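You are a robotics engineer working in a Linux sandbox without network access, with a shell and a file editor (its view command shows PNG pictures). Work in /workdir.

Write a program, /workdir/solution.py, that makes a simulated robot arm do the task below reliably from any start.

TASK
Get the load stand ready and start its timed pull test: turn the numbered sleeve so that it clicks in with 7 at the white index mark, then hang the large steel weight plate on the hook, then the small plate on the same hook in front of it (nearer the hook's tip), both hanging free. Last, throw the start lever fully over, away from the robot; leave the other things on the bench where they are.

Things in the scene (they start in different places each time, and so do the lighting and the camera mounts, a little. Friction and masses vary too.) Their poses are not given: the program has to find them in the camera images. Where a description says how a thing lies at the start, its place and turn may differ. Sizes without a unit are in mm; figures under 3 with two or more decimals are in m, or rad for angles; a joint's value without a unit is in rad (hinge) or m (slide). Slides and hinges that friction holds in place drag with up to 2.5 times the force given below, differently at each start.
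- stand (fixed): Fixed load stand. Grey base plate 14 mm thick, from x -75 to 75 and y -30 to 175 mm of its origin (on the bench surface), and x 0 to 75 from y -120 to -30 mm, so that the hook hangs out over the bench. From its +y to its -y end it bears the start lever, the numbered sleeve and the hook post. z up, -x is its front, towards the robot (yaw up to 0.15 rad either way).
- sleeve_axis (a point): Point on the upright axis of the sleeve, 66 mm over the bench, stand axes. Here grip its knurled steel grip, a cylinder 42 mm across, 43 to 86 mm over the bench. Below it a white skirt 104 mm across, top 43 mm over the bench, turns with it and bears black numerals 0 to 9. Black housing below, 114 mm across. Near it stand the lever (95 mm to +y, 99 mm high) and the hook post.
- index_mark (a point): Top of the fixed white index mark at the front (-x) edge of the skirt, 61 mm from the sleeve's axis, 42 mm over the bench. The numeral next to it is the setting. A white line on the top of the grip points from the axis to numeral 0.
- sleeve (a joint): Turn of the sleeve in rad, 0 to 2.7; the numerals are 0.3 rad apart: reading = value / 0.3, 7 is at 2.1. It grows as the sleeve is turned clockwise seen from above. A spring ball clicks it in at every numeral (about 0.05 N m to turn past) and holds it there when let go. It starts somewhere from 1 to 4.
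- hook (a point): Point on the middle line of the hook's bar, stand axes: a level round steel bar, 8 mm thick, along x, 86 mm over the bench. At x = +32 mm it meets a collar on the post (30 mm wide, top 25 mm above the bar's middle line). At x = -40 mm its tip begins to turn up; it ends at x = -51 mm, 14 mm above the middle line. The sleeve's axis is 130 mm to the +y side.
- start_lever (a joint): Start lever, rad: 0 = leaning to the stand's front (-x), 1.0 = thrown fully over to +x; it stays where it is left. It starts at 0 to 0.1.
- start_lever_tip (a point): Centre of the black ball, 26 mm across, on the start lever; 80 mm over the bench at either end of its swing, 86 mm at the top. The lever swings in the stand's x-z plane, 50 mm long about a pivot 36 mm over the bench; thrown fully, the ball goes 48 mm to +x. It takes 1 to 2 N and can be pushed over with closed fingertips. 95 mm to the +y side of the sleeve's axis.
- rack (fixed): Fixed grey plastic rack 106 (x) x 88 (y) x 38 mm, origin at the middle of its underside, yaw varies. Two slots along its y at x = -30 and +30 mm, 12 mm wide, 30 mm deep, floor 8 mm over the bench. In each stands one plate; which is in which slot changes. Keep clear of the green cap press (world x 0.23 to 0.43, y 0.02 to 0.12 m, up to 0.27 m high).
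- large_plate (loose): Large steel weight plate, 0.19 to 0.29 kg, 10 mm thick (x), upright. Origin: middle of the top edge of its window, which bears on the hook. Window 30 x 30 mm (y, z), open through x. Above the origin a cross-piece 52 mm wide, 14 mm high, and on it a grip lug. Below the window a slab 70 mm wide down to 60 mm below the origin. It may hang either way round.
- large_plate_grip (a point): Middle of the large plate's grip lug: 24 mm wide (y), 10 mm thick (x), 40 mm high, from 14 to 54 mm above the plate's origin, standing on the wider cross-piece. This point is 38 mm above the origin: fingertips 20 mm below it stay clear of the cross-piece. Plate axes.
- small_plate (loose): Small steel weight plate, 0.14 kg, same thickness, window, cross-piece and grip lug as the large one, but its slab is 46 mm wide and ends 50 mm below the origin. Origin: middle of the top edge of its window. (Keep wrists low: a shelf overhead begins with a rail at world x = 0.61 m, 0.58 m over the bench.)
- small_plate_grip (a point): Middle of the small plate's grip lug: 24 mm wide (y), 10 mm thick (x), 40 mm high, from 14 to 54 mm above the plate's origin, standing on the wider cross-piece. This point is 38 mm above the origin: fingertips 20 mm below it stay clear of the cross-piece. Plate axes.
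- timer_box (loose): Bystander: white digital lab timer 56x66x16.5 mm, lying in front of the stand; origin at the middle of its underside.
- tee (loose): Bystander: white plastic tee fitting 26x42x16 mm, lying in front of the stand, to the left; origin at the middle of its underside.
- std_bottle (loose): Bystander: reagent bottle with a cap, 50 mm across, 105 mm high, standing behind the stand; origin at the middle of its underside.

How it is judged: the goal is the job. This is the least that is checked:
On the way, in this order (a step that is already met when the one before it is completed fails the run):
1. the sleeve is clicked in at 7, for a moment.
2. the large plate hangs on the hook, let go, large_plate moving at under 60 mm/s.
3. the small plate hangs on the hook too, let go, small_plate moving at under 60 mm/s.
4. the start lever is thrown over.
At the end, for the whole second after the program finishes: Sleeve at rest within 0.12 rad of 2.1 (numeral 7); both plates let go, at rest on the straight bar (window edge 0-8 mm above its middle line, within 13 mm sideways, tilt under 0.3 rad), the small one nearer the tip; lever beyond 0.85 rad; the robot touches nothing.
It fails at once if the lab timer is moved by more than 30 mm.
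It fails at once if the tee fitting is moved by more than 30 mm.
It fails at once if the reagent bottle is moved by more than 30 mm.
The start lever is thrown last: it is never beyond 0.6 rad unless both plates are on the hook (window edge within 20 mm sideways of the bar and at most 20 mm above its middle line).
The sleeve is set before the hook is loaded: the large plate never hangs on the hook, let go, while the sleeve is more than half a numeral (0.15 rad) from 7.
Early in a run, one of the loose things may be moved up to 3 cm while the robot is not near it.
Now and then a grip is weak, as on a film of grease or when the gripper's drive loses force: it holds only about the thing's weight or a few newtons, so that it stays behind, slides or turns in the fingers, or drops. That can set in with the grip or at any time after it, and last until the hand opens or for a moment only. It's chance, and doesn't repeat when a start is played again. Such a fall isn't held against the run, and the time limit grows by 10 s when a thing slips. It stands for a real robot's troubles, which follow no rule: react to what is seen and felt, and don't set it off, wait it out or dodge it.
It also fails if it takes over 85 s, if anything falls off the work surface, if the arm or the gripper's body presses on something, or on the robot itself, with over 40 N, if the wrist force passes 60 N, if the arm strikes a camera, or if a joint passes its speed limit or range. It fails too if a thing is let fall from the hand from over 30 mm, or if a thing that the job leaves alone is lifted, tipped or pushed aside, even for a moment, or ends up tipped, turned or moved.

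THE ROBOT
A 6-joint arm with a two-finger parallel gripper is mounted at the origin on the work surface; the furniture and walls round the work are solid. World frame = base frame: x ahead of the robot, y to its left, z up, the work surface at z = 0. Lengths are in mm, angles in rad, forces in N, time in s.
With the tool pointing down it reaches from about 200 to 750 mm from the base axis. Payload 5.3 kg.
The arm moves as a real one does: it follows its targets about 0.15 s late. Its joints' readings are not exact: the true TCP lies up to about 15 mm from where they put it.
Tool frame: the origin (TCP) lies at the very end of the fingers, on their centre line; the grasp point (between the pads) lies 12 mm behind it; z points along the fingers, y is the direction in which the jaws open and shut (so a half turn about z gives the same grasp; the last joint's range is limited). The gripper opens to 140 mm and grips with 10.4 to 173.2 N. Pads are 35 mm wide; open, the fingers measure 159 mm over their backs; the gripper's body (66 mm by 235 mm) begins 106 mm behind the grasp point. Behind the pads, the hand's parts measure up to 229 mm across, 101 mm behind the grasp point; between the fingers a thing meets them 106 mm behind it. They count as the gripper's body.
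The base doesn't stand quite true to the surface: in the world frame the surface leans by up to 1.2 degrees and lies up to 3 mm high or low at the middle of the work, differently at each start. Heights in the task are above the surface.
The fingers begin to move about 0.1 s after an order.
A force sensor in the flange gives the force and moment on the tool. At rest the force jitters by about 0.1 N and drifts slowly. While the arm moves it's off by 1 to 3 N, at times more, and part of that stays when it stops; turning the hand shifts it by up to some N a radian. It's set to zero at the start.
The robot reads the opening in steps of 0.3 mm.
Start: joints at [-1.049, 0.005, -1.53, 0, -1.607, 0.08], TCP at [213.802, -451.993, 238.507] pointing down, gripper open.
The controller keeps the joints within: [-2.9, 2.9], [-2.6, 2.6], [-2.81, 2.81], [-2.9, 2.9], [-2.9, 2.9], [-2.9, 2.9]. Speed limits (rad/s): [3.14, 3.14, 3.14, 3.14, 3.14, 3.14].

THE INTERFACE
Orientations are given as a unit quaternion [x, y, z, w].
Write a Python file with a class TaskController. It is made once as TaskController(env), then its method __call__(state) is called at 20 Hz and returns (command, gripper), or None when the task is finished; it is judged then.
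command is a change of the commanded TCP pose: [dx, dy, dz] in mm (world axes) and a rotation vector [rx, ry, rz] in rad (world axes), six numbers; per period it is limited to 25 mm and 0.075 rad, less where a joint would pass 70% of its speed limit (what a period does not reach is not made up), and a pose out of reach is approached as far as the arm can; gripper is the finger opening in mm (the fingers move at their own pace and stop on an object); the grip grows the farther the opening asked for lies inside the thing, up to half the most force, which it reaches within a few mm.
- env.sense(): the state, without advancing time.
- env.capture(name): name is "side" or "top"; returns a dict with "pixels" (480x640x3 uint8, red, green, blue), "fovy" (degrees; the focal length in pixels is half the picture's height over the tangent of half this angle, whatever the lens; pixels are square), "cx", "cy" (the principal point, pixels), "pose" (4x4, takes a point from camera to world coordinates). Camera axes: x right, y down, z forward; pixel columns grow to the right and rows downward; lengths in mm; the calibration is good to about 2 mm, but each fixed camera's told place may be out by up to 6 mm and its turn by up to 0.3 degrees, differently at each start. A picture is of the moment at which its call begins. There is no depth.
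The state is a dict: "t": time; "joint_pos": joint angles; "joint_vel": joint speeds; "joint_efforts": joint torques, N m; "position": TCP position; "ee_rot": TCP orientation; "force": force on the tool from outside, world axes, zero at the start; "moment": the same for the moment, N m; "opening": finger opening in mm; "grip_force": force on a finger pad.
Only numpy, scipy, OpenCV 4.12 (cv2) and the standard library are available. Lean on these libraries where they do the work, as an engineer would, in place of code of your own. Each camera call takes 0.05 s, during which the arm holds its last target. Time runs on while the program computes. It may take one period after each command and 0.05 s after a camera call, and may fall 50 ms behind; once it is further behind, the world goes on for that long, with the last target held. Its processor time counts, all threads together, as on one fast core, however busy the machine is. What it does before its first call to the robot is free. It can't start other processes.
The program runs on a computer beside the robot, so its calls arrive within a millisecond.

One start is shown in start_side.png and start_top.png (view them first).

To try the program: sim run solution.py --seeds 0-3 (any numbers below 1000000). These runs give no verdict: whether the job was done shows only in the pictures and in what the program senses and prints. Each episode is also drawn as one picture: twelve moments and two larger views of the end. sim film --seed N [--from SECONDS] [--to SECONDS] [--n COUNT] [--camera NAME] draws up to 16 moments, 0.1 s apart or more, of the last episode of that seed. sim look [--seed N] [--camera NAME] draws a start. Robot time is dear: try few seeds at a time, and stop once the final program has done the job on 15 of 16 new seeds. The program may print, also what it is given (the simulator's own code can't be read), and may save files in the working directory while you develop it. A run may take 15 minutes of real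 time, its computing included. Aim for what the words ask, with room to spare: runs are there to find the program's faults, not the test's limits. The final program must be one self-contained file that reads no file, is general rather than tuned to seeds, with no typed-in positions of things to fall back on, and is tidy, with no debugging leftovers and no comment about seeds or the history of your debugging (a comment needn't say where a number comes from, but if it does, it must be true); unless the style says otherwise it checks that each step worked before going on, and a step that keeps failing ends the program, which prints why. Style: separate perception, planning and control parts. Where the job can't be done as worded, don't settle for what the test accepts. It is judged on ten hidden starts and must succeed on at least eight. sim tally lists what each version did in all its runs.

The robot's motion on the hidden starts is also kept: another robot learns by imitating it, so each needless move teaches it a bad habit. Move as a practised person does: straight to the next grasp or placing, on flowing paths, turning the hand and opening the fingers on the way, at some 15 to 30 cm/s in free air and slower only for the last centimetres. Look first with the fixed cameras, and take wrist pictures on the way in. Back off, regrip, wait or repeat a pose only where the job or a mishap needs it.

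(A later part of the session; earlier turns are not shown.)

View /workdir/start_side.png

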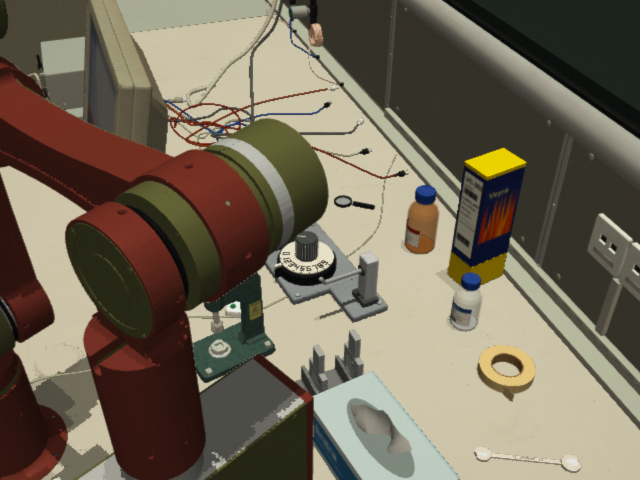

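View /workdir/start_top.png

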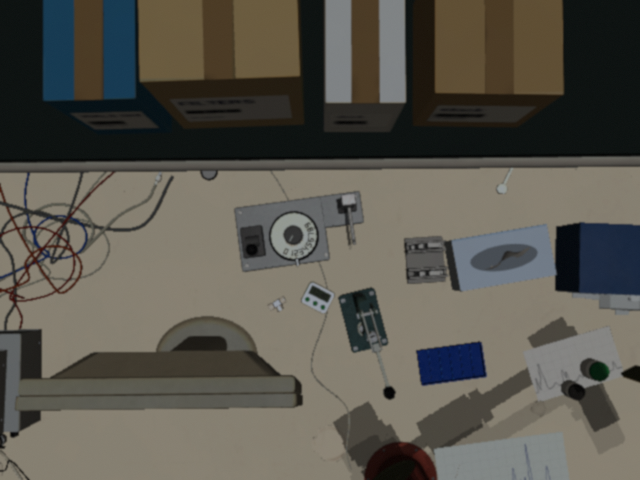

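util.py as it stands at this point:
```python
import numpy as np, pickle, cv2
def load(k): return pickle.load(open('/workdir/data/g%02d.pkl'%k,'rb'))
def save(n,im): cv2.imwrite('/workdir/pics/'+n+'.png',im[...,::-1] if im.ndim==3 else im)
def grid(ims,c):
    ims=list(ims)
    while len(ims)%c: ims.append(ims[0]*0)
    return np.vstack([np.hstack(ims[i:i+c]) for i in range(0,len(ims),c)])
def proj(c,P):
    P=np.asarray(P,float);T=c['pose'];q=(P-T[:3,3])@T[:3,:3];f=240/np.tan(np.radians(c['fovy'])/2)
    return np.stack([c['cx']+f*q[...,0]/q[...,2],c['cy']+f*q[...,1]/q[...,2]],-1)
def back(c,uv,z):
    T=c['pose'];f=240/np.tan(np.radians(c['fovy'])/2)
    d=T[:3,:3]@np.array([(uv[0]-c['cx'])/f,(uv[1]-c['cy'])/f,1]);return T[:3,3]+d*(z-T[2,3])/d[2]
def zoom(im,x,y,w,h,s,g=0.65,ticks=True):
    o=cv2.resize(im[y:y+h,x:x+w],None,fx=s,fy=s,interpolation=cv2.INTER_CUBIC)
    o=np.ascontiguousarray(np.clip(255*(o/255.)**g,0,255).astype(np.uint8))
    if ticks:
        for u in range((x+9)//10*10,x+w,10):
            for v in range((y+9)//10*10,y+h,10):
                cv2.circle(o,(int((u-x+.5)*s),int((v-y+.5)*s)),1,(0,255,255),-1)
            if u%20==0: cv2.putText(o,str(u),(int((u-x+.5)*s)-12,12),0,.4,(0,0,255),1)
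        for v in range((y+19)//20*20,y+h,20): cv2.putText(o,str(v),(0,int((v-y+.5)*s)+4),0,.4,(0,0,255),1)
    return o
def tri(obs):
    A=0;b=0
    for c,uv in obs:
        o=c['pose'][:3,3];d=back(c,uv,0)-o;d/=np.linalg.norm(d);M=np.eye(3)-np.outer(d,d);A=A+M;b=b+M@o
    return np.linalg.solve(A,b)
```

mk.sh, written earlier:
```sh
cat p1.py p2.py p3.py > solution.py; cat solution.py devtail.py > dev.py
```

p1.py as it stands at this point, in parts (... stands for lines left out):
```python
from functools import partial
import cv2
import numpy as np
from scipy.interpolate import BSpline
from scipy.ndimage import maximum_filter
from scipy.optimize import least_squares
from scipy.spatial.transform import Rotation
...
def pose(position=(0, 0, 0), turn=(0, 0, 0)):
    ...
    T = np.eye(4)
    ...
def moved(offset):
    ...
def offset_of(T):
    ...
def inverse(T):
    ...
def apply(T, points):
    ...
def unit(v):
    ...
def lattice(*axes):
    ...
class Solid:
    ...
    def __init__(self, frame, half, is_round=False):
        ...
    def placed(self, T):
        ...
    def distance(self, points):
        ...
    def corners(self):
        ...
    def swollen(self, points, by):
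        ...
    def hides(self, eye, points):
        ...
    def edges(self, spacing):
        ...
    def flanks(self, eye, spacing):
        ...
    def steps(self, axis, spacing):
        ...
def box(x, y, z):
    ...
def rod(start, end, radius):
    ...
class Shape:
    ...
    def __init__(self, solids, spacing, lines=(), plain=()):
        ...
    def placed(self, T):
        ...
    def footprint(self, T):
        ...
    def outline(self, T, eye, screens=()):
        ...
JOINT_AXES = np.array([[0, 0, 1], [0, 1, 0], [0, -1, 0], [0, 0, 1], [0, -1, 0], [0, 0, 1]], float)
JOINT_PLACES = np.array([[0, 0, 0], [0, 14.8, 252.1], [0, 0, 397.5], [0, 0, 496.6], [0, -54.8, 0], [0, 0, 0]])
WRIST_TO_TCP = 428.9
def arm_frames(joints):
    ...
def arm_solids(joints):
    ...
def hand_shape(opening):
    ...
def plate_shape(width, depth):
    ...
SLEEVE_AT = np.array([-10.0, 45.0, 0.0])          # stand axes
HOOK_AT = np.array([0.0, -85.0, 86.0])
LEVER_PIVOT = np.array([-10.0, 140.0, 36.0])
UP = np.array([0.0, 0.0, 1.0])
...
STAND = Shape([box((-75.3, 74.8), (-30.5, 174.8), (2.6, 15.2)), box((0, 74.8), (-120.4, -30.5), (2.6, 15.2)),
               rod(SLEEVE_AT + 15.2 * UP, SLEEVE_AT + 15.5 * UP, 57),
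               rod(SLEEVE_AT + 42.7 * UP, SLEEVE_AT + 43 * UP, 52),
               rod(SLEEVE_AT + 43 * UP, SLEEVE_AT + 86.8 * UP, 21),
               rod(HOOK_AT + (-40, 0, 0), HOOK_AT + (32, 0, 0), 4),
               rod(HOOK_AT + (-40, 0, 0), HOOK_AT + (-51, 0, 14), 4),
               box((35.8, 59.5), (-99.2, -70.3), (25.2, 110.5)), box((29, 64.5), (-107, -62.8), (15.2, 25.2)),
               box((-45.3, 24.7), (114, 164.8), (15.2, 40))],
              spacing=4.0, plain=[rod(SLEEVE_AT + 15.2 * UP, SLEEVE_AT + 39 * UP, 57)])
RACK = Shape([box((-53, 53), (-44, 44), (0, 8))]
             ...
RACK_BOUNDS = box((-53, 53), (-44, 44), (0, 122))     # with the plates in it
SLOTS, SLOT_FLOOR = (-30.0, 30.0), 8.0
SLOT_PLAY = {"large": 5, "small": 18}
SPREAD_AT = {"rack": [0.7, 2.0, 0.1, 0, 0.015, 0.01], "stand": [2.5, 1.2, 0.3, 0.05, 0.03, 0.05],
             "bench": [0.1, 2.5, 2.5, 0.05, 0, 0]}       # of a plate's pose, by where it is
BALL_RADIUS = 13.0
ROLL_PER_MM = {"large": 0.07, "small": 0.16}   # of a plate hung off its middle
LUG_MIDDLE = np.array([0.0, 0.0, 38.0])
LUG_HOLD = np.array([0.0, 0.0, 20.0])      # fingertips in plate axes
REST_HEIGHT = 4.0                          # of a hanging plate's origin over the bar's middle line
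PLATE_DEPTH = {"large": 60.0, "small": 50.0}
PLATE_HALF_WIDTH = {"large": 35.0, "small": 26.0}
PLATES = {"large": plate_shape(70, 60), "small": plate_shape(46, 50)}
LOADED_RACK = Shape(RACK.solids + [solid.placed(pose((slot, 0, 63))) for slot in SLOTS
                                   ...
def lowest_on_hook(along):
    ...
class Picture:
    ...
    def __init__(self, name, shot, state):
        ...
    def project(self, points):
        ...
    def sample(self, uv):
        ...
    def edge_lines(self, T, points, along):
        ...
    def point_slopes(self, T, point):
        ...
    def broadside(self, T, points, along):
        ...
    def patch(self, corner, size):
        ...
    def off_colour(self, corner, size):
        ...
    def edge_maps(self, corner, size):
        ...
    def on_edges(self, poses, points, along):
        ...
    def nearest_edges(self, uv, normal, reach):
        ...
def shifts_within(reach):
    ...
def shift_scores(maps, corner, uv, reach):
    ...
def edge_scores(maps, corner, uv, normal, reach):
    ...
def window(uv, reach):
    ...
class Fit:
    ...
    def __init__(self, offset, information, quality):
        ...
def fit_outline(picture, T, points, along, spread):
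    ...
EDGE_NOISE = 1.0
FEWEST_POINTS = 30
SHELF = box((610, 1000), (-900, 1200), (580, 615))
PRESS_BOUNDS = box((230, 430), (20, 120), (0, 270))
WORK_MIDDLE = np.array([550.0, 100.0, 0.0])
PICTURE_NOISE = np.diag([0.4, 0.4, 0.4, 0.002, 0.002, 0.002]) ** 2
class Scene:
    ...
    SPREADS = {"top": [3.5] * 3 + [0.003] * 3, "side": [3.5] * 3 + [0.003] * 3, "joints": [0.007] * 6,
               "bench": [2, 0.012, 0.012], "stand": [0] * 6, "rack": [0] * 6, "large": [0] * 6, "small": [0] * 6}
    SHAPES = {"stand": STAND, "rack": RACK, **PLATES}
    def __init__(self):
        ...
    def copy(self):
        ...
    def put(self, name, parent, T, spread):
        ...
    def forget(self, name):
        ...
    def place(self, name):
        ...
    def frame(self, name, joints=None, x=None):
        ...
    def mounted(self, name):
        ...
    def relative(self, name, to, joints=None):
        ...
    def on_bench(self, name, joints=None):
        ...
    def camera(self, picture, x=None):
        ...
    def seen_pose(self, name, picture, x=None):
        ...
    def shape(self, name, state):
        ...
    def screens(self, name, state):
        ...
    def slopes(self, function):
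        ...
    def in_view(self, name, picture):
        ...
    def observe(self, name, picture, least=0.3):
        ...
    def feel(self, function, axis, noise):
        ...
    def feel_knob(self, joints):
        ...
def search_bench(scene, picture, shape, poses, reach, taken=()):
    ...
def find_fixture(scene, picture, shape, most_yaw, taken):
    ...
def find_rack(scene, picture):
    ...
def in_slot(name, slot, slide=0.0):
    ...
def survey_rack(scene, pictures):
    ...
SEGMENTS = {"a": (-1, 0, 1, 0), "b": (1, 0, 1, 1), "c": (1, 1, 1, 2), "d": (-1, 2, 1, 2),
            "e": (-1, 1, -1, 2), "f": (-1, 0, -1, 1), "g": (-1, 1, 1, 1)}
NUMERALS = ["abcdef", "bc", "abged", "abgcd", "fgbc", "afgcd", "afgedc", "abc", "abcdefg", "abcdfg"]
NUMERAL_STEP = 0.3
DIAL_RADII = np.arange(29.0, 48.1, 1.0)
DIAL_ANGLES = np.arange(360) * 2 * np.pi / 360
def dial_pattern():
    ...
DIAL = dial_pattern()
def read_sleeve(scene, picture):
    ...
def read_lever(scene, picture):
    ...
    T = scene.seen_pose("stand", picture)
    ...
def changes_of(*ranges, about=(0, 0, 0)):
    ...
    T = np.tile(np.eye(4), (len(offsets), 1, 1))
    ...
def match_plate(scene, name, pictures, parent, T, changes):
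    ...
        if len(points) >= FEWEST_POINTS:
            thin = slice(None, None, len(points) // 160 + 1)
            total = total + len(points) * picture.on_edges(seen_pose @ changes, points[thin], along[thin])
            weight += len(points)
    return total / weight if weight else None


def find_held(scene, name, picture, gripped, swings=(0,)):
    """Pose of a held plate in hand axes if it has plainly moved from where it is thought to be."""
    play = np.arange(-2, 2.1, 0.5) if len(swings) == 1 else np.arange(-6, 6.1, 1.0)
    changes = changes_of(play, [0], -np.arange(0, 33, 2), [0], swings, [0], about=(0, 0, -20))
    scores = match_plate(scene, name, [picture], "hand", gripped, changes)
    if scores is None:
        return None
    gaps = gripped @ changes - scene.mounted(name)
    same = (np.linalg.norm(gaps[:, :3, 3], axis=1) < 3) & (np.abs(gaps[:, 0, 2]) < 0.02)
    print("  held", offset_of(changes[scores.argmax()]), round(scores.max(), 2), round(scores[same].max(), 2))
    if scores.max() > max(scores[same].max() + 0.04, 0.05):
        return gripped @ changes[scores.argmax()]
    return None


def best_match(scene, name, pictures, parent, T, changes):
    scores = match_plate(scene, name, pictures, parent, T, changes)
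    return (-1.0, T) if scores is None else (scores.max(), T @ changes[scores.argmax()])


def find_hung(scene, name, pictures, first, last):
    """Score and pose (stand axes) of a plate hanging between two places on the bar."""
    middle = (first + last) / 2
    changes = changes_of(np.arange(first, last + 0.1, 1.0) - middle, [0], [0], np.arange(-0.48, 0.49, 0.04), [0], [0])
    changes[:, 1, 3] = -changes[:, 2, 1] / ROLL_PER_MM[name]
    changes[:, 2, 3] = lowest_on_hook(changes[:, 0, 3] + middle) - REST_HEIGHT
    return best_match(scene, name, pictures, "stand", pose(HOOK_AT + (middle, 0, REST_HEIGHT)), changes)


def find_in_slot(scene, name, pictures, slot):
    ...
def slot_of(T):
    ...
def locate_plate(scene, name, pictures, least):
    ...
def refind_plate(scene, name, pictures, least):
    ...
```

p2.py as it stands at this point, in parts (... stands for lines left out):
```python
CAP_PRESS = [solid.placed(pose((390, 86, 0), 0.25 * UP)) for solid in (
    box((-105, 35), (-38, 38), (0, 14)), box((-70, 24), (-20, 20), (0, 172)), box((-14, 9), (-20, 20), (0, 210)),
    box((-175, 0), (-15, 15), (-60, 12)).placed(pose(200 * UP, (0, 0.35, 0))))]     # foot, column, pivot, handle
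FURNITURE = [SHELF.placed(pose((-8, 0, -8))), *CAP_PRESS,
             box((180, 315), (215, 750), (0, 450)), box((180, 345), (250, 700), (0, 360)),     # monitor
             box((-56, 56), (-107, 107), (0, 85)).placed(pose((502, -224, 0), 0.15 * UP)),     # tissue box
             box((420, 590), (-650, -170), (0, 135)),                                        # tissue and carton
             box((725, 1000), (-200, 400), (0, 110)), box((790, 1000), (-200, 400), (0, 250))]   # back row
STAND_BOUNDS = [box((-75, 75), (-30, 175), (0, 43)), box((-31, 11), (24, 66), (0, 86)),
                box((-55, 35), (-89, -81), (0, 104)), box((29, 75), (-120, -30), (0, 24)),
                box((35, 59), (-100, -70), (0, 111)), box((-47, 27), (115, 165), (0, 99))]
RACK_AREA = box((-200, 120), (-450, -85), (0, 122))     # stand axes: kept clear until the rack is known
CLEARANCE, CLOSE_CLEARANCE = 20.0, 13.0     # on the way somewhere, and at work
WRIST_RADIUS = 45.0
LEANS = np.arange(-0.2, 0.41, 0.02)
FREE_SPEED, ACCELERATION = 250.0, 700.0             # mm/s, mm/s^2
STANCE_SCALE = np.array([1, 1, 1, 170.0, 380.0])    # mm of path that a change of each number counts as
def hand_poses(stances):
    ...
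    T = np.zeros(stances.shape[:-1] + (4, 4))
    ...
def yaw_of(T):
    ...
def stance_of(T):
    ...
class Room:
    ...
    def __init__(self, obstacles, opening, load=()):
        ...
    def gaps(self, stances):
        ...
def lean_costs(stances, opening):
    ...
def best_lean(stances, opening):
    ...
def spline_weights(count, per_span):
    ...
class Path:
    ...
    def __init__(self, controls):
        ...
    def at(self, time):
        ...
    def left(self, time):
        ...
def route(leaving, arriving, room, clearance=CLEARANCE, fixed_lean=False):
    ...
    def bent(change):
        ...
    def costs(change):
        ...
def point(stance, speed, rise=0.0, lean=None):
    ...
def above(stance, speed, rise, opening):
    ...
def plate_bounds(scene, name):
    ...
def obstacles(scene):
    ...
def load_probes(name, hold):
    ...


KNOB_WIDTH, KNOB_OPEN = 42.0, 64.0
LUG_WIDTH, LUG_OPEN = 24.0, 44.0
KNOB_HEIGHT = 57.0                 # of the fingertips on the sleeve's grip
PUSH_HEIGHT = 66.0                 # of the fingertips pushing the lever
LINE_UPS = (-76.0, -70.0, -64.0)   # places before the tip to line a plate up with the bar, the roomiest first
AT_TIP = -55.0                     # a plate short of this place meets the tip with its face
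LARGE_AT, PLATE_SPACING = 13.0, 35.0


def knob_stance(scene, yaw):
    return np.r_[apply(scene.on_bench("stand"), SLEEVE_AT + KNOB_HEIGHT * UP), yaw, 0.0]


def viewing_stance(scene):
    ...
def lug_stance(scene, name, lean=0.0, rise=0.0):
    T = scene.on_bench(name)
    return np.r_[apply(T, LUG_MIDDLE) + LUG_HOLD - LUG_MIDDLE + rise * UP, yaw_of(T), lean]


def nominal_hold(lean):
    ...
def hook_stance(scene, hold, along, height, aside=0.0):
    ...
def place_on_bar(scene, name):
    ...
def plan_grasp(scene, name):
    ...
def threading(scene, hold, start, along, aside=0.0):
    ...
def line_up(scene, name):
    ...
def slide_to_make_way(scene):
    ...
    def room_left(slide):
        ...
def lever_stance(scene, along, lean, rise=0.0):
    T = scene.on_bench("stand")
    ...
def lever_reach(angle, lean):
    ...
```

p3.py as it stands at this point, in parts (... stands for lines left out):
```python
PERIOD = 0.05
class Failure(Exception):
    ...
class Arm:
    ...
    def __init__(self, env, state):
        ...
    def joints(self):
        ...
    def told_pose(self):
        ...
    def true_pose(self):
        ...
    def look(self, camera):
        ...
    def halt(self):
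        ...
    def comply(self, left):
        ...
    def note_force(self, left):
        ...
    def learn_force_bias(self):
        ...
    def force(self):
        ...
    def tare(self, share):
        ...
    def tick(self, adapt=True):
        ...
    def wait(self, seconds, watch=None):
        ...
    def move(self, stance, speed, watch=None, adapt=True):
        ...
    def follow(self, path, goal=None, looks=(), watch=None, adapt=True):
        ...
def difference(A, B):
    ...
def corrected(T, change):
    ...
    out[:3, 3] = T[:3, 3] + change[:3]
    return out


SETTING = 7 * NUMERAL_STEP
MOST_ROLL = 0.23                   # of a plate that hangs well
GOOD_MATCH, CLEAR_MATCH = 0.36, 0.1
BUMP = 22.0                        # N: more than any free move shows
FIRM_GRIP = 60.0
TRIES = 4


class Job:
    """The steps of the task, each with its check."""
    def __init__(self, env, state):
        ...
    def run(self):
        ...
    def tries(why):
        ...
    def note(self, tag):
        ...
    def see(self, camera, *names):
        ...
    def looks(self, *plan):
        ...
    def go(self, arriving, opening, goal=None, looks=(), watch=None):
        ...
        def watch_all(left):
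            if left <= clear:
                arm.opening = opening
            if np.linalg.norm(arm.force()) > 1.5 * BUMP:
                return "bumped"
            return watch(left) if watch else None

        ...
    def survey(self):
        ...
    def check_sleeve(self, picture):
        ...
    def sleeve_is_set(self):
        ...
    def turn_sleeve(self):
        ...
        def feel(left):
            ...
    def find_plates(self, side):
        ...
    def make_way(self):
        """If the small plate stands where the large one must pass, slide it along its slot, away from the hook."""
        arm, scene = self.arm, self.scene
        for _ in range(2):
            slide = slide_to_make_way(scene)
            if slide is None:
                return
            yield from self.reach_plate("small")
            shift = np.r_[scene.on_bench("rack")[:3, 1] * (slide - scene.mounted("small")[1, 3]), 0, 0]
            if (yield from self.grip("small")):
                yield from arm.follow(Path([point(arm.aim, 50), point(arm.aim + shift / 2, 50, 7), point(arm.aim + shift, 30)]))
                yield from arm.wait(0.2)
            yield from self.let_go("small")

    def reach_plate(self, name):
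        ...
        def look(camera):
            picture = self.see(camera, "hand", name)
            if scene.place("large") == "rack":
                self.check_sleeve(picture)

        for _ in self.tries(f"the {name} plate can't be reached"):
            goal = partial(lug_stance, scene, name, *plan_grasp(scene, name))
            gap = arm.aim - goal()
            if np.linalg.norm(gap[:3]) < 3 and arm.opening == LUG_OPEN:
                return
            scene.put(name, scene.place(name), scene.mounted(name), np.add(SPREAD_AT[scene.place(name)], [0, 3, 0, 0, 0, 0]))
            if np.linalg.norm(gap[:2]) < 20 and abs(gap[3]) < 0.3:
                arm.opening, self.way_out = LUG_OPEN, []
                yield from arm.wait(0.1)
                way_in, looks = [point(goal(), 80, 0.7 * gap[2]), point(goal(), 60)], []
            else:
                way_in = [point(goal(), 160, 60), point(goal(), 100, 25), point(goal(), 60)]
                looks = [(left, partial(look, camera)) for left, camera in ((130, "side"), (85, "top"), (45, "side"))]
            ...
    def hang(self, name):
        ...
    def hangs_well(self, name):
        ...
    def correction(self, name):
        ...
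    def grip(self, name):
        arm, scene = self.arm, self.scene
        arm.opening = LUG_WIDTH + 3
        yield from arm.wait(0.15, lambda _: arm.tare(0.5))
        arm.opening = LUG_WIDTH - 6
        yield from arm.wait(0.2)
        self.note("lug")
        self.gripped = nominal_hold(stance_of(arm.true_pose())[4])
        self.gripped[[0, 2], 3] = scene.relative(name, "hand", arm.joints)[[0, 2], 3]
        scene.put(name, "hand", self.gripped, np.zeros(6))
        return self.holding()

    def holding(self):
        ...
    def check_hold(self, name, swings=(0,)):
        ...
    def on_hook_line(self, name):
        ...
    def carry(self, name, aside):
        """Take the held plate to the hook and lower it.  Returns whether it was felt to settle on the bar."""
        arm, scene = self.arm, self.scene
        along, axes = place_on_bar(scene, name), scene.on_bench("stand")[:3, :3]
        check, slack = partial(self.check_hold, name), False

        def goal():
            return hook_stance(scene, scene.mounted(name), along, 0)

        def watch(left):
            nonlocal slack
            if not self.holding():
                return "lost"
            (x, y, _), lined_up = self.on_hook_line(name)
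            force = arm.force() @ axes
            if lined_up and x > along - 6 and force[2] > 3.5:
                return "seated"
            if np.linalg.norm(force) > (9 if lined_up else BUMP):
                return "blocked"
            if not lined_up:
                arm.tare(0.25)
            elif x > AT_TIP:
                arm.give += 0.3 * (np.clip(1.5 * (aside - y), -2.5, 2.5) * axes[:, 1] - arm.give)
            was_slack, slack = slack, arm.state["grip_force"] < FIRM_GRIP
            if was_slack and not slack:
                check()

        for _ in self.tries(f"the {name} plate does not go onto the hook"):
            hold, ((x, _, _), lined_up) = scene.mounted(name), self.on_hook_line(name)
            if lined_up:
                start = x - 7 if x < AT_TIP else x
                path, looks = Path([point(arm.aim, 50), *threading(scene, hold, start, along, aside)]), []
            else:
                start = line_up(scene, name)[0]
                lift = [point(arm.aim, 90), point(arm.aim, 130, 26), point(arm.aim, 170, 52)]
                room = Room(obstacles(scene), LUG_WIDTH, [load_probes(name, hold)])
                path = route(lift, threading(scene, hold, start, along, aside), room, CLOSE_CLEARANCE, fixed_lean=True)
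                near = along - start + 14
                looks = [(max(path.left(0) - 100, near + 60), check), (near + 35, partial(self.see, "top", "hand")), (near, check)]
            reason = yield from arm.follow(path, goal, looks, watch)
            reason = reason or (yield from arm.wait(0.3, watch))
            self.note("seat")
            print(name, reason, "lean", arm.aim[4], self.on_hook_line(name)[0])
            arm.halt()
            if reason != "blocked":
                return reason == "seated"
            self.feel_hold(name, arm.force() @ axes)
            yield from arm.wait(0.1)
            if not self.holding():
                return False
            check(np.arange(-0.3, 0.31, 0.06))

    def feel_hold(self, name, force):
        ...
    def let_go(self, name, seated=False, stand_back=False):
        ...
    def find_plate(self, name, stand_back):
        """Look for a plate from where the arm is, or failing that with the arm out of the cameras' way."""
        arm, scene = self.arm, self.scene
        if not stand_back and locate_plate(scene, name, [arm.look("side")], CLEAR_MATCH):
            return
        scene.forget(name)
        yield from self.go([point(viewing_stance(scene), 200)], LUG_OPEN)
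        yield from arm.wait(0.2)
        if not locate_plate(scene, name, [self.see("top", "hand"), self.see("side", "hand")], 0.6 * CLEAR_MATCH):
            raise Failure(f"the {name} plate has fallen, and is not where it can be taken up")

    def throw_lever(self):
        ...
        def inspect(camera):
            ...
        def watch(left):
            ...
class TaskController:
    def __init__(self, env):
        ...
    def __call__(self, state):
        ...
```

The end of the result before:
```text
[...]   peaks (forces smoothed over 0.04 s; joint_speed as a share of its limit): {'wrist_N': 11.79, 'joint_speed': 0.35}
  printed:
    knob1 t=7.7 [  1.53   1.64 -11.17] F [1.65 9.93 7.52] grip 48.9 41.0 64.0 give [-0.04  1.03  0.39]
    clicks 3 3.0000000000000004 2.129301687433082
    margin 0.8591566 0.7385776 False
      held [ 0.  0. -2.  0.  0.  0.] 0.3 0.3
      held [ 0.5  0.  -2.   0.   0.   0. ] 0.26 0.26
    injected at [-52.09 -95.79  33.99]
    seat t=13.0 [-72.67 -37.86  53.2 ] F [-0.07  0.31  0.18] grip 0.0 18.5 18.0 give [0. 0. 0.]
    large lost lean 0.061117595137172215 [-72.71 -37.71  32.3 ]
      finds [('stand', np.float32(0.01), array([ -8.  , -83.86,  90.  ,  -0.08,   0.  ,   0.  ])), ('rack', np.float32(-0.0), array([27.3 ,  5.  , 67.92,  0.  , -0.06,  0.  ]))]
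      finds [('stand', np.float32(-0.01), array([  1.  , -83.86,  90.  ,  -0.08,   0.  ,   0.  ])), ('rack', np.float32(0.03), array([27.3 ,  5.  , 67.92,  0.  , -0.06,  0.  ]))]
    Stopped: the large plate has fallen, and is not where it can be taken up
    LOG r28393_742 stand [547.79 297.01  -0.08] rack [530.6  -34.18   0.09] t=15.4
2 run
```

```bash
cd /workdir && cat > last.py <<'E'
import sys
from util import *
ims=[]
for n in sys.argv[1:]:
    L=pickle.load(open('data/%s.pkl'%n,'rb'))
    for cam in('top','side'):
        c=[p for p in L['pics'] if p[0]==cam][-1][1];u=proj(c,(520,120,0)).astype(int);h=110 if cam=='top' else 150;u=np.clip(u,h,[640-h,480-h])
        ims.append(cv2.resize(zoom(c['pixels'],u[0]-h,u[1]-h,2*h,2*h,3,.7,False),(600,600)))
save('a',grid(ims,2 if len(ims)<=4 else 4))
E
python3 last.py r28393_741 r28393_742
```

View /workdir/pics/a.png

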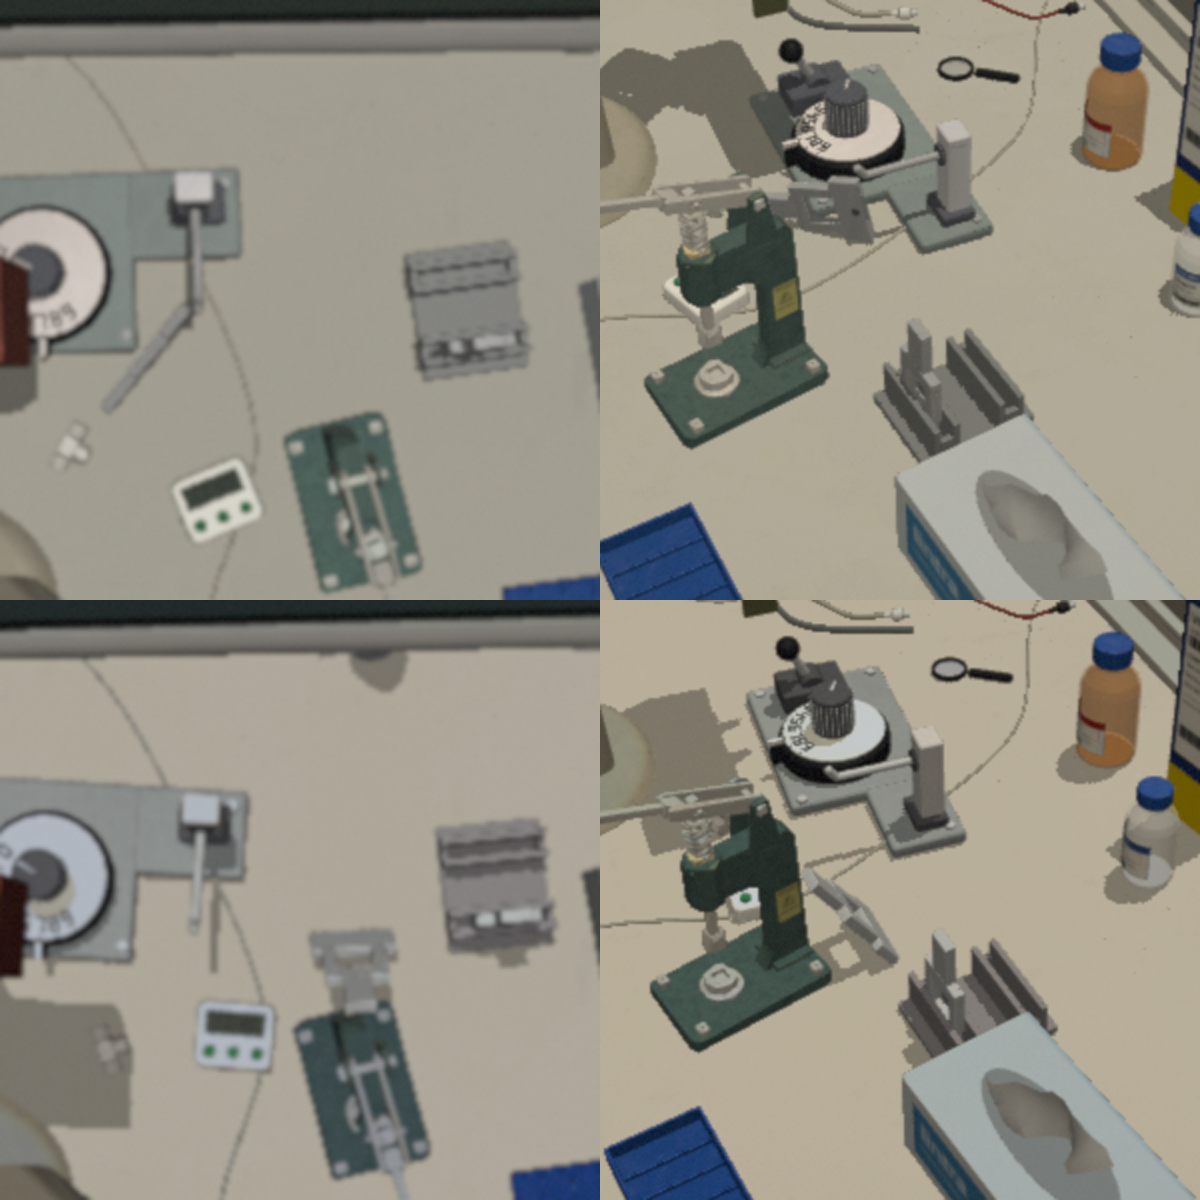

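```bash
cd /workdir && cat > inject.py <<'E'

# fault injection
def at_time(t): return lambda job,name,dt: dt>t
def at_x(x): return lambda job,name,dt: job.on_hook_line(name)[1] and job.on_hook_line(name)[0][0]>x
EVENTS=dict(large=[(at_time(.15),12,27,0),(at_x(-35),8,27,0)],small=[(at_time(.55),2,24.3,2.6)])
_carry=Job.carry
def carry(self,name,aside):
    ev=EVENTS[name].pop(0) if EVENTS[name] else None
    g=_carry(self,name,aside+(ev[3] if ev else 0));t0=self.arm.state['t'];n=0
    try:
        while True:
            step,o=next(g)
            if ev and n<ev[1] and (n or ev[0](self,name,self.arm.state['t']-t0)):
                n+=1;o=ev[2]
                if n==1: print('>> injected at',self.on_hook_line(name)[0])
            yield step,o
    except StopIteration as e:
        return e.value
Job.carry=carry
_turn=Job.turn_sleeve
def turn(self,first=[1]):
    g=_turn(self);n=0;slip=first and first.pop()
    for step,o in g:
        n+= o<41
        yield step,(43.5 if slip and n>16 and o<41 else o)
Job.turn_sleeve=turn
E
sh mk.sh; sim run inj.py --seeds 119,125,131 | grep -v drawn
```

```text
seed 119: ran (23.55 s, 0.4 s of it while the program computed)
  peaks (forces smoothed over 0.04 s; joint_speed as a share of its limit): {'wrist_N': 13.49, 'joint_speed': 0.35}
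  printed:
    knob1 t=7.4 [  0.29  -1.39 -10.97] F [ 0.32 -0.17  0.24] grip 0.0 43.5 64.0 give [0. 0. 0.]
    clicks 2 3.0000000000000004 1.8151424220741028
    margin 0.935705 0.57345104 False
    knob1 t=9.8 [ -1.18  -0.12 -11.9 ] F [ -2.93 -13.68  -0.54] grip 50.4 41.0 64.0 give [-0.06 -1.12 -0.03]
    clicks 1 1.0000000000000009 2.111848394913139
      finds [('stand', -1.0, array([ -7., -85.,  90.,   0.,   0.,   0.])), ('rack', np.float32(0.16), array([ 32.1 , -15.  ,  57.94,   0.  ,   0.06,   0.  ]))]
    >> injected at [-109.49  -61.78  -17.97]
      held [ -1.5   0.  -30.    0.    0.    0. ] 0.03 -0.11
      held [  0.5   0.  -16.    0.    0.    0. ] 0.01 -0.05
    seat t=17.1 [-78.88  -8.4   52.57] F [0.75 1.96 0.37] grip 0.0 18.5 18.0 give [0. 0. 0.]
    large lost lean 0.22201711101908134 [-78.87  -8.45  31.36]
      finds [('stand', np.float32(-0.01), array([-41.  , -85.  ,  99.74,  -0.  ,   0.  ,   0.  ])), ('rack', np.float32(0.18), array([-31.,  -1.,  68.,   0.,   0.,   0.]))]
      held [ 1.  0. -2.  0.  0.  0.] 0.28 0.28
      held [ 1.  0. -2.  0.  0.  0.] 0.17 0.17
    >> injected at [-34.25  -1.24  21.4 ]
    seat t=21.6 [-4.71 -0.09 37.83] F [-6.71  1.33 10.83] grip 86.5 23.1 18.0 give [-0.   -0.01  0.  ]
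    large blocked lean 0.22137315261599308 [-4.65 -0.11 17.02]
      feel 13.01595073654606 [-6.82  0.5  10.83]
      held [ -9.58   0.   -24.32   0.    -0.18   0.  ] 0.01 -0.04
    seat t=21.8 [-2.34 -0.11 37.64] F [-4.89  0.91 11.48] grip 86.4 22.8 18.0 give [0. 0. 0.]
    large blocked lean 0.22251146946574274 [-2.27 -0.12  3.81]
      feel -0.19014039218028245 [-4.96  0.31 11.48]
      held [ -9.58   0.   -24.32   0.    -0.18   0.  ] 0.03 -0.02
    seat t=21.9 [-2.27 -0.14 37.67] F [-3.26  0.98 12.03] grip 86.4 22.8 18.0 give [0. 0. 0.]
    large blocked lean 0.2223807361989895 [-2.2  -0.16  4.03]
      feel 0.030015573526483763 [-3.36  0.57 12.03]
      held [-1.75  0.   -6.57  0.   -0.24  0.  ] 0.02 -0.01
    seat t=22.1 [-2.24 -0.1  37.71] F [-3.75  0.6   9.59] grip 86.4 22.8 18.0 give [0. 0. 0.]
    large blocked lean 0.22245389330804774 [-2.17 -0.11  4.04]
      feel 0.03589616685528085 [-3.8   0.13  9.59]
      held [-0.58  0.   -0.32  0.   -0.18  0.  ] 0.03 -0.01
    Stopped: the large plate does not go onto the hook
    LOG r28500_826 stand [632.71 132.03  -0.12] rack [535.5    1.98   0.05] t=22.2
seed 125: ran (21.92 s, 0.42 s of it while the program computed)
  peaks (forces smoothed over 0.04 s; joint_speed as a share of its limit): {'wrist_N': 16.99, 'joint_speed': 0.36}
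  printed:
    knob1 t=8.1 [  1.42  -0.11 -11.25] F [-0.03  2.2   0.56] grip 0.6 43.5 64.0 give [-0.7   0.16  0.91]
    clicks 2 5.0 1.2042771838760873
    margin 0.7688107 0.8452985 False
    knob1 t=11.7 [  0.86   0.76 -11.07] F [ 1.57 13.26  8.45] grip 49.0 41.0 64.0 give [-0.18  2.38  0.34]
    clicks 3 3.0000000000000004 2.111848394913139
    >> injected at [  -7.89 -129.45  -18.03]
      held [  1.5   0.  -32.    0.    0.    0. ] -0.02 -0.03
    seat t=15.6 [-37.65 -84.97  72.43] F [0.46 0.09 0.73] grip 0.0 19.5 18.0 give [0. 0. 0.]
    large lost lean 0.0407916500393295 [-37.38 -84.74  51.48]
      finds [('stand', np.float32(0.05), array([ -3.  , -83.29,  90.  ,  -0.12,   0.  ,   0.  ])), ('rack', np.float32(0.16), array([30.35,  0.  , 67.98,  0.  ,  0.03,  0.  ]))]
      held [1. 0. 0. 0. 0. 0.] 0.23 0.23
      held [0.5 0.  0.  0.  0.  0. ] 0.2 0.2
    >> injected at [-32.55  -0.51  20.82]
    seat t=20.4 [-2.48 -0.53 37.14] F [-3.17 -1.85  9.22] grip 86.9 22.8 18.0 give [ 0.06  0.43 -0.  ]
    large blocked lean 0.04142451614946897 [-2.71 -0.56 16.34]
      feel 12.340860483946443 [-2.86 -2.3   9.22]
      held [-10.75   0.   -30.57   0.    -0.24   0.  ] 0.21 0.02
    Traceback (most recent call last):
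      File "/workdir/inj.py", line 1606, in call
        try: c=_call(self,state)
               ~~~~~^^^^^^^^^^^^
      File "/workdir/inj.py", line 1576, in __call__
        return next(self.steps, None)
      File "/workdir/inj.py", line 1223, in run
        yield from self.hang(name)
      File "/workdir/inj.py", line 1397, in hang
        seated = gripped and (yield from self.carry(name, aside))
                              ^^^^^^^^^^^^^^^^^^^^^^^^^^^^^^^^^^
      File "/workdir/inj.py", line 1629, in carry
        step,o=next(g)
               ~~~~^^^
      File "/workdir/inj.py", line 1477, in carry
        reason = yield from arm.follow(path, goal, looks, watch)
                 ^^^^^^^^^^^^^^^^^^^^^^^^^^^^^^^^^^^^^^^^^^^^^^^
      File "/workdir/inj.py", line 1165, in follow
        reason = watch(left) if watch else None
                 ~~~~~^^^^^^
      File "/workdir/inj.py", line 1463, in watch
        check()
        ~~~~~^^
      File "/workdir/inj.py", line 1429, in check_hold
        hold = find_held(self.scene, name, self.see("side", "hand"), self.gripped, swings)
      File "/workdir/inj.py", line 730, in find_held
        print("  held", offset_of(changes[scores.argmax()]), round(scores.max(), 2), round(scores[same].max(), 2))
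                                                                                           ~~~~~~~~~~~~~~~~^^
    ValueError: zero-size array to reduction operation maximum which has no identity
    
    LOG r28486_825 stand [560.98 235.84  -0.15] rack [490.9   18.9    0.22] t=20.4
seed 131: ran (45.58 s, 0.92 s of it while the program computed)
  peaks (forces smoothed over 0.04 s; joint_speed as a share of its limit): {'wrist_N': 46.71, 'joint_speed': 0.39}
  printed:
    knob1 t=8.7 [ -2.15  -1.56 -11.66] F [-1.46 -8.63  1.04] grip 3.4 43.5 64.0 give [ 0.31 -0.27 -0.14]
    clicks 2 6.0 0.9250245035569946
    margin 0.89006346 0.66539586 False
    knob1 t=12.9 [ -1.27  -1.02 -12.66] F [ 0.68 -7.48 -1.96] grip 52.3 41.3 64.0 give [ 0.07 -1.32 -0.08]
    clicks 4 4.000000000000001 2.129301687433082
    >> injected at [ -56.79 -137.81  -18.  ]
      held [  1.5   0.  -10.    0.    0.    0. ] -0.01 -0.03
    seat t=17.1 [-62.77 -72.6   55.18] F [-0.17 -0.79 -0.28] grip 0.0 19.5 18.0 give [0. 0. 0.]
    large lost lean 0.2008276355865622 [-62.99 -72.5   34.37]
      finds [('stand', np.float32(0.08), array([ 26.  , -83.29,  90.  ,  -0.12,   0.  ,   0.  ])), ('rack', np.float32(0.21), array([-31.,  -3.,  68.,   0.,   0.,   0.]))]
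      held [ 2.  0. -2.  0.  0.  0.] 0.21 0.21
      held [ 1.5  0.  -2.   0.   0.   0. ] 0.21 0.21
    >> injected at [-33.43  -0.92  21.46]
    seat t=21.9 [-3.53 -0.17 37.66] F [-6.8   0.25 10.89] grip 86.4 23.1 18.0 give [-0.01 -0.09  0.  ]
    large blocked lean 0.20108472414306022 [-3.78 -0.19 16.94]
      feel 12.941798999846412 [-6.79 -0.46 10.89]
      held [  2.61   0.   -12.14   0.    -0.12   0.  ] 0.02 -0.03
    seat t=21.9 [-1.41 -0.09 37.37] F [-7.57  0.63 12.42] grip 86.3 22.8 18.0 give [0. 0. 0.]
    large blocked lean 0.20219008911557595 [-1.65 -0.1   3.72]
      feel -0.28364217982387174 [-7.59 -0.17 12.42]
      held [ -3.8    0.   -22.04   0.     0.06   0.  ] 0.02 -0.03
    seat t=22.1 [-1.33 -0.1  37.39] F [-5.27  0.86 13.17] grip 86.4 22.8 18.0 give [0. 0. 0.]
    large blocked lean 0.20171588452806197 [-1.58 -0.1   4.02]
      feel 0.016403633624435088 [-5.33  0.3  13.17]
      held [-2.75  0.   -4.57  0.   -0.24  0.  ] 0.01 -0.03
      held [ -0.5   0.  -12.    0.    0.    0. ] -0.03 -0.03
    seat t=23.3 [12.81 -0.19 37.3 ] F [-0.56 -0.98  3.58] grip 81.7 22.5 18.0 give [ 0.09  0.8  -0.  ]
    large seated lean 0.20108472414306022 [12.45 -0.25  3.91]
      refind small side 0.22 [-0.06  0.76 -0.    0.   -0.   -0.  ] 0.0
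    >> injected at [   0.52 -125.85    5.12]
      held [-2.  0. -4.  0.  0.  0.] 0.03 -0.02
      held [  1.5   0.  -12.    0.    0.    0. ] 0.01 -0.07
      held [  2.   0. -14.   0.   0.   0.] 0.06 -0.01
    seat t=28.2 [-27.92   2.41  43.4 ] F [-0.36 -0.43  4.01] grip 27.4 23.7 18.0 give [ 0.07  0.63 -0.  ]
    small seated lean 0.18121813638408837 [-26.19   2.31   8.58]
      refind large side -0.03 [-4.   -2.28  0.    0.16  0.    0.  ] 0.16
      refind small side 0.23 [ 0.    2.66  0.   -0.44  0.    0.  ] -0.44
      finds [('stand', np.float32(0.15), array([-26.  , -82.34,  90.  ,  -0.44,   0.  ,   0.  ])), ('rack', np.float32(0.02), array([-31.05, -17.  ,  57.98,   0.  ,  -0.03,   0.  ])), ('rack', np.float32(0.02), array([27.9 , 12.  , 57.94,  0.  , -0.06,  0.  ]))]
      finds [('stand', np.float32(0.14), array([-26.  , -82.34,  90.  ,  -0.44,   0.  ,   0.  ])), ('rack', np.float32(0.01), array([-30.05, -17.  ,  57.98,   0.  ,  -0.03,   0.  ])), ('rack', np.float32(0.02), array([27.9 , -2.  , 57.94,  0.  , -0.06,  0.  ]))]
      finds [('stand', np.float32(0.15), array([-26.  , -82.34,  90.  ,  -0.44,   0.  ,   0.  ])), ('rack', np.float32(0.01), array([-31.05, -15.  ,  57.98,   0.  ,  -0.03,   0.  ])), ('rack', np.float32(0.02), array([27.9 , -2.  , 57.94,  0.  , -0.06,  0.  ]))]
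      finds [('stand', np.float32(0.14), array([-26.  , -82.34,  90.  ,  -0.44,   0.  ,   0.  ])), ('rack', np.float32(0.02), array([-31.05,  -5.  ,  57.98,   0.  ,  -0.03,   0.  ])), ('rack', np.float32(0.02), array([27.9 , -2.  , 57.94,  0.  , -0.06,  0.  ]))]
    Stopped: the small plate can't be reached
    LOG r28532_828 stand [627.06 179.72  -0.11] rack [577.12 -32.02   0.09] t=44.0
3 run
```

```bash
cd /workdir && python3 - <<'E'
def rep(a,b):
    global s
    assert s.count(a)==1,a
    s=s.replace(a,b)
s=open('p1.py').read()
i=s.index('def find_held(');j=s.index('def best_match(');k=s.index('def find_hung(')
s=s[:i]+s[j:k]+'''def find_held(scene, name, picture, gripped, swings):
    """Pose of a held plate in hand axes if it has plainly moved from where it is thought to be."""
    play = np.arange(-2, 2.1, 0.5)
    still, _ = best_match(scene, name, [picture], "hand", scene.mounted(name), changes_of(play, [0], (-2, 0, 2), [0], [0], [0]))
    changes = changes_of(play, [0], -np.arange(0, 33, 2), [0], swings, [0], about=(0, 0, 30))
    score, hold = best_match(scene, name, [picture], "hand", gripped, changes)
    print("  held", offset_of(inverse(gripped) @ hold), round(score, 2), round(still, 2))
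    return hold if score > max(still + 0.04, 0.05) else None


'''+s[k:]
open('p1.py','w').write(s)

s=open('p2.py').read()
rep('''    T = scene.on_bench(name)
    return np.r_[apply(T, LUG_MIDDLE) + LUG_HOLD - LUG_MIDDLE + rise * UP, yaw_of(T), lean]''','''    """Fingers either side of a plate's lug, their tips clear of the cross-piece even if it hangs askew."""
    T = scene.on_bench(name)
    shoulder = apply(T, [(0, -26, 14), (0, 26, 14)])[:, 2].max()
    return np.r_[apply(T, LUG_MIDDLE)[:2], shoulder + LUG_HOLD[2] - 14 + rise, yaw_of(T), lean]''')
rep('''AT_TIP = -55.0                     # a plate short of this place meets the tip with its face
''','''AT_TIP, PAST_BEND = -55.0, -32.0   # short of the first, a plate meets the tip with its face
''')
open('p2.py','w').write(s)

s=open('p3.py').read()
rep('''        check, slack = partial(self.check_hold, name), False
''','''        check, slack, pressing = partial(self.check_hold, name), False, 0.0
''')
rep("nonlocal slack\n","nonlocal slack, pressing\n")
rep('''            if lined_up and x > along - 6 and force[2] > 3.5:
                return "seated"
            if np.linalg.norm(force) > (9 if lined_up else BUMP):
                return "blocked"
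''','''            pressing = min(pressing, np.linalg.norm(force))     # what is left of the last contact
            if lined_up and x > PAST_BEND and force[2] > pressing + (3.5 if x > along - 6 else 6):
                return "seated" if x > along - 6 else "down early"
            if np.linalg.norm(force) > pressing + (9 if lined_up else BUMP):
                return "blocked"
''')
rep('''            yield from arm.wait(0.1)
            if not self.holding():
                return False
            check(np.arange(-0.3, 0.31, 0.06))
''','''            yield from arm.wait(0.2)
            pressing = np.linalg.norm(arm.force())
            check(np.arange(-0.24, 0.25, 0.06))
''')
rep("0.6 * CLEAR_MATCH","0.8 * CLEAR_MATCH")
open('p3.py','w').write(s)
E
cat > t18.py <<'E'
import glob
from util import *
for f in sorted(glob.glob('data/r28*.pkl')):
    L=pickle.load(open(f,'rb'));K=L['ticks'];tk=[t for n,t in L['notes'] if n=='knob0'][0];t1=[t for n,t in L['notes'] if n=='knob1'][-1]
    a=max(np.linalg.norm(k['F']) for k in K if k['t']<tk-.7)
    b=sorted([(np.linalg.norm(k['F']),k['t']) for k in K if k['t']>t1+.5 and k['opening']>43])[::-1]
    print(f,round(a,1),np.round(b[:3],1).tolist())
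E
python3 t18.py
```

```text
data/r28226_506.pkl 12.7 [[4.6, 15.4], [4.2, 16.0], [4.0, 15.3]]
data/r28235_500.pkl 6.7 [[5.6, 14.4], [5.3, 20.5], [4.6, 20.4]]
data/r28240_504.pkl 6.9 [[5.9, 17.5], [5.0, 16.6], [4.9, 16.6]]
data/r28242_503.pkl 4.2 [[4.8, 17.4], [4.6, 17.2], [4.3, 17.5]]
data/r28393_741.pkl 5.0 [[4.1, 9.4], [3.2, 9.3], [3.2, 10.1]]
data/r28393_742.pkl 7.0 [[3.6, 8.7], [3.0, 15.1], [2.8, 8.6]]
data/r28486_825.pkl 7.2 [[4.5, 16.4], [4.3, 12.4], [3.8, 16.4]]
data/r28500_826.pkl 7.8 [[4.1, 11.2], [3.9, 11.1], [3.8, 10.8]]
data/r28532_828.pkl 6.8 [[49.7, 34.5], [49.6, 42.0], [49.2, 38.3]]
```

```bash
cd /workdir && python3 - <<'E'
def rep(a,b):
    global s
    assert s.count(a)==1,a
    s=s.replace(a,b)
s=open('p3.py').read()
rep('''            if np.linalg.norm(arm.force()) > 1.5 * BUMP:
                return "bumped"
            return watch(left) if watch else None
''','''            return watch and watch(left) or ("bumped" if np.linalg.norm(arm.force()) > BUMP else None)
''')
rep("BUMP = 22.0 ","BUMP = 20.0 ")
open('p3.py','w').write(s)
s=open('inject.py').read()
rep("EVENTS=dict(large=[(at_time(.15),12,27,0),(at_x(-35),8,27,0)],small=[(at_time(.55),2,24.3,2.6)])","EVENTS=dict(large=[(at_time(0),16,23.97,0),(at_x(-58),200,23.97,0)],small=[(at_x(-66),2,24.2,2.2)])")
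rep("Job.turn_sleeve=turn","")
open('inject.py','w').write(s)
E
sh mk.sh; sim run inj.py --seeds 109,120,133 | grep -v drawn
```

```text
seed 109: stopped at 20.67 s: the arm or the gripper's body pressed on something with over 40 N (gripper body/arm wrist3 on cap_press_c6) (20.67 s, 0.62 s of it while the program computed)
  peaks (forces smoothed over 0.04 s; joint_speed as a share of its limit): {'wrist_N': 44.48, 'joint_speed': 0.54}
  printed:
    knob1 t=8.8 [ -0.19  -1.11 -11.06] F [-1.03 -2.    2.65] grip 51.0 41.0 64.0 give [ 0.02  0.   -0.02]
    clicks 6 6.0 2.129301687433082
    margin 0.7975668 0.71116924 False
    >> injected at [-186.93 -111.56  -18.  ]
      held [ 1.5  0.  -4.   0.   0.   0. ] -0.04 -0.04
    seat t=13.5 [-177.12  -51.39   72.52] F [-1.66  0.19  0.61] grip 0.0 20.4 18.0 give [0. 0. 0.]
    large lost lean 0.4021380090733836 [-180.35  -52.16   34.56]
      finds [('stand', np.float32(-0.02), array([ 14.  , -83.29,  90.  ,  -0.12,   0.  ,   0.  ])), ('rack', np.float32(0.24), array([-31.,   1.,  68.,   0.,   0.,   0.]))]
      finds [('stand', np.float32(-0.02), array([ 26., -85.,  90.,  -0.,   0.,   0.])), ('rack', np.float32(0.1), array([-31.,   0.,  68.,   0.,   0.,   0.]))]
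seed 120: ran (28.26 s, 0.51 s of it while the program computed)
  peaks (forces smoothed over 0.04 s; joint_speed as a share of its limit): {'wrist_N': 23.19, 'joint_speed': 0.55}
  printed:
    knob1 t=8.8 [ -2.4   -1.95 -11.22] F [-11.51 -16.49   6.28] grip 53.3 41.3 64.0 give [-1.56 -3.21  0.08]
    clicks 6 6.0 2.111848394913139
    margin 0.8118606 0.8391124 False
    >> injected at [-160.4   -26.33  -18.03]
      held [  1.   0. -24.   0.   0.   0.] -0.02 -0.0
    seat t=13.4 [-107.62  -36.27  120.62] F [-1.44 -0.51  0.38] grip 0.0 20.4 18.0 give [0. 0. 0.]
    large lost lean 0.32100371413907675 [-110.38  -36.38  100.13]
      finds [('stand', np.float32(-0.01), array([ -6.  , -84.43,  90.  ,  -0.04,   0.  ,   0.  ])), ('rack', np.float32(0.23), array([-31.,   2.,  68.,   0.,   0.,   0.]))]
      held [0. 0. 0. 0. 0. 0.] 0.12 0.12
      held [1.5 0.  0.  0.  0.  0. ] 0.28 0.28
    >> injected at [-56.8    2.64  21.21]
    seat t=18.9 [13.96  1.04 29.93] F [-1.2  -1.77  4.03] grip 3.6 24.0 18.0 give [ 0.05 -1.18 -0.  ]
    large seated lean 0.32245585806646465 [10.76  1.04  9.26]
      refind small side 0.19 [-0.09  0.42 -0.    0.   -0.   -0.  ] 0.0
      held [ 1.5  0.  -2.   0.   0.   0. ] 0.17 0.17
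      held [0. 0. 0. 0. 0. 0.] 0.21 0.21
    >> injected at [-65.83   2.46  29.42]
      held [-0.5  0.  -2.   0.   0.   0. ] 0.17 0.17
    seat t=23.2 [-25.87   5.06  29.22] F [-6.33 -0.03  4.11] grip 86.6 23.4 18.0 give [ 0.11 -2.46 -0.  ]
    small seated lean 0.2619343070962792 [-28.83   5.07   8.78]
      refind large side -0.01 [ 0.   -1.14  0.    0.08  0.    0.  ] 0.08
      refind small side -0.04 [-1.    2.66  0.   -0.44  0.    0.  ] -0.44
      refind large top 0.0 [-3.   -3.95  0.    0.28  0.    0.  ] 0.28
      refind small top 0.03 [ 3.   -2.89  0.    0.48  0.    0.  ] 0.48
    lever t=26.4 [-14.15 142.36  65.55] F [-10.21  -1.24   3.68] grip 4.8 0.6 0.0 give [0. 0. 0.]
    lever 1.0
    Done: the sleeve is at 7, both plates hang and the lever is over.
    LOG r28646_927 stand [672.9   82.94   0.05] rack [547.72 -30.96   0.2 ] t=26.9
seed 133: ran (25.92 s, 0.37 s of it while the program computed)
  peaks (forces smoothed over 0.04 s; joint_speed as a share of its limit): {'wrist_N': 26.39, 'joint_speed': 0.35}
  printed:
    knob1 t=7.6 [ -0.14  -0.41 -11.21] F [  1.68 -11.7   10.14] grip 51.5 41.3 64.0 give [ 0.16 -1.51  0.97]
    clicks 3 3.0000000000000004 2.0943951023931953
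    margin 0.7702606 0.4566741 False
    >> injected at [-125.59 -155.52  -18.01]
      held [ -1.5   0.  -30.    0.    0.    0. ] 0.04 -0.02
    seat t=11.9 [-105.86  -96.55   56.22] F [-0.03  0.7  -1.26] grip 0.0 20.4 18.0 give [0. 0. 0.]
    large lost lean 0.0806193609335982 [-105.14  -96.66   35.44]
      finds [('stand', np.float32(0.06), array([ 25.  , -84.43,  90.  ,  -0.04,   0.  ,   0.  ])), ('rack', np.float32(0.17), array([-30.,  -2.,  68.,   0.,   0.,   0.]))]
      held [0. 0. 0. 0. 0. 0.] 0.14 0.14
      held [0. 0. 0. 0. 0. 0.] 0.2 0.2
    >> injected at [-57.42   0.13  25.87]
    seat t=17.1 [ 7.52 -0.05 30.48] F [-0.66  1.09  4.07] grip 1.2 24.0 18.0 give [ 0. -0.  0.]
    large seated lean 0.08091224014173208 [ 7.95 -0.04  9.82]
      refind small side 0.19 [-0.24 -0.77  0.    0.    0.   -0.  ] 0.0
      held [0. 0. 0. 0. 0. 0.] 0.23 0.23
      held [0. 0. 0. 0. 0. 0.] 0.22 0.22
    >> injected at [-64.77  -0.6   29.65]
    seat t=21.6 [-53.31   2.99  44.87] F [-12.76   0.88   8.12] grip 86.7 23.1 18.0 give [ 0.04 -0.27  0.  ]
    small blocked lean 0.0009980356256246734 [-53.01   2.95  24.06]
      feel 6.063034333224195 [-12.53   2.59   8.12]
      held [ -2.   0. -14.   0.   0.   0.] 0.16 -0.05
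      held [ -2.   0. -14.   0.   0.   0.] 0.16 0.17
    seat t=22.8 [-41.06   1.17  57.3 ] F [-6.48 -3.13 22.19] grip 94.4 23.4 18.0 give [ 0.02 -0.16  0.  ]
    small blocked lean 0.0009980356256246736 [-42.71   1.1   22.5 ]
      feel 6.678503269783432 [-6.85 -2.23 22.19]
      held [ -3.3    0.   -19.95   0.     0.06   0.  ] 0.1 -0.0
    seat t=23.9 [-33.79   3.19  56.96] F [-4.74 -2.52 25.69] grip 96.7 23.4 18.0 give [ 0.11 -0.85  0.  ]
    small blocked lean 0.060998035625624676 [-34.12   3.22  16.1 ]
      feel 10.746010581303313 [-5.04 -1.86 25.69]
      held [ -2.3    0.   -13.95   0.     0.06   0.  ] 0.16 0.04
    seat t=24.4 [-32.95   2.67  56.77] F [-8.99 -3.74 24.83] grip 95.3 23.4 18.0 give [ 0.08 -0.56  0.  ]
    small blocked lean 0.06161153377240095 [-32.61   2.66  21.97]
      feel 17.966796921407038 [-9.41 -2.49 24.83]
      held [ -2.8    0.   -13.95   0.     0.06   0.  ] 0.15 -0.05
    Stopped: the small plate does not go onto the hook
    LOG r28621_924 stand [553.6  287.07   0.13] rack [491.2   28.68  -0.15] t=24.6
3 run
```

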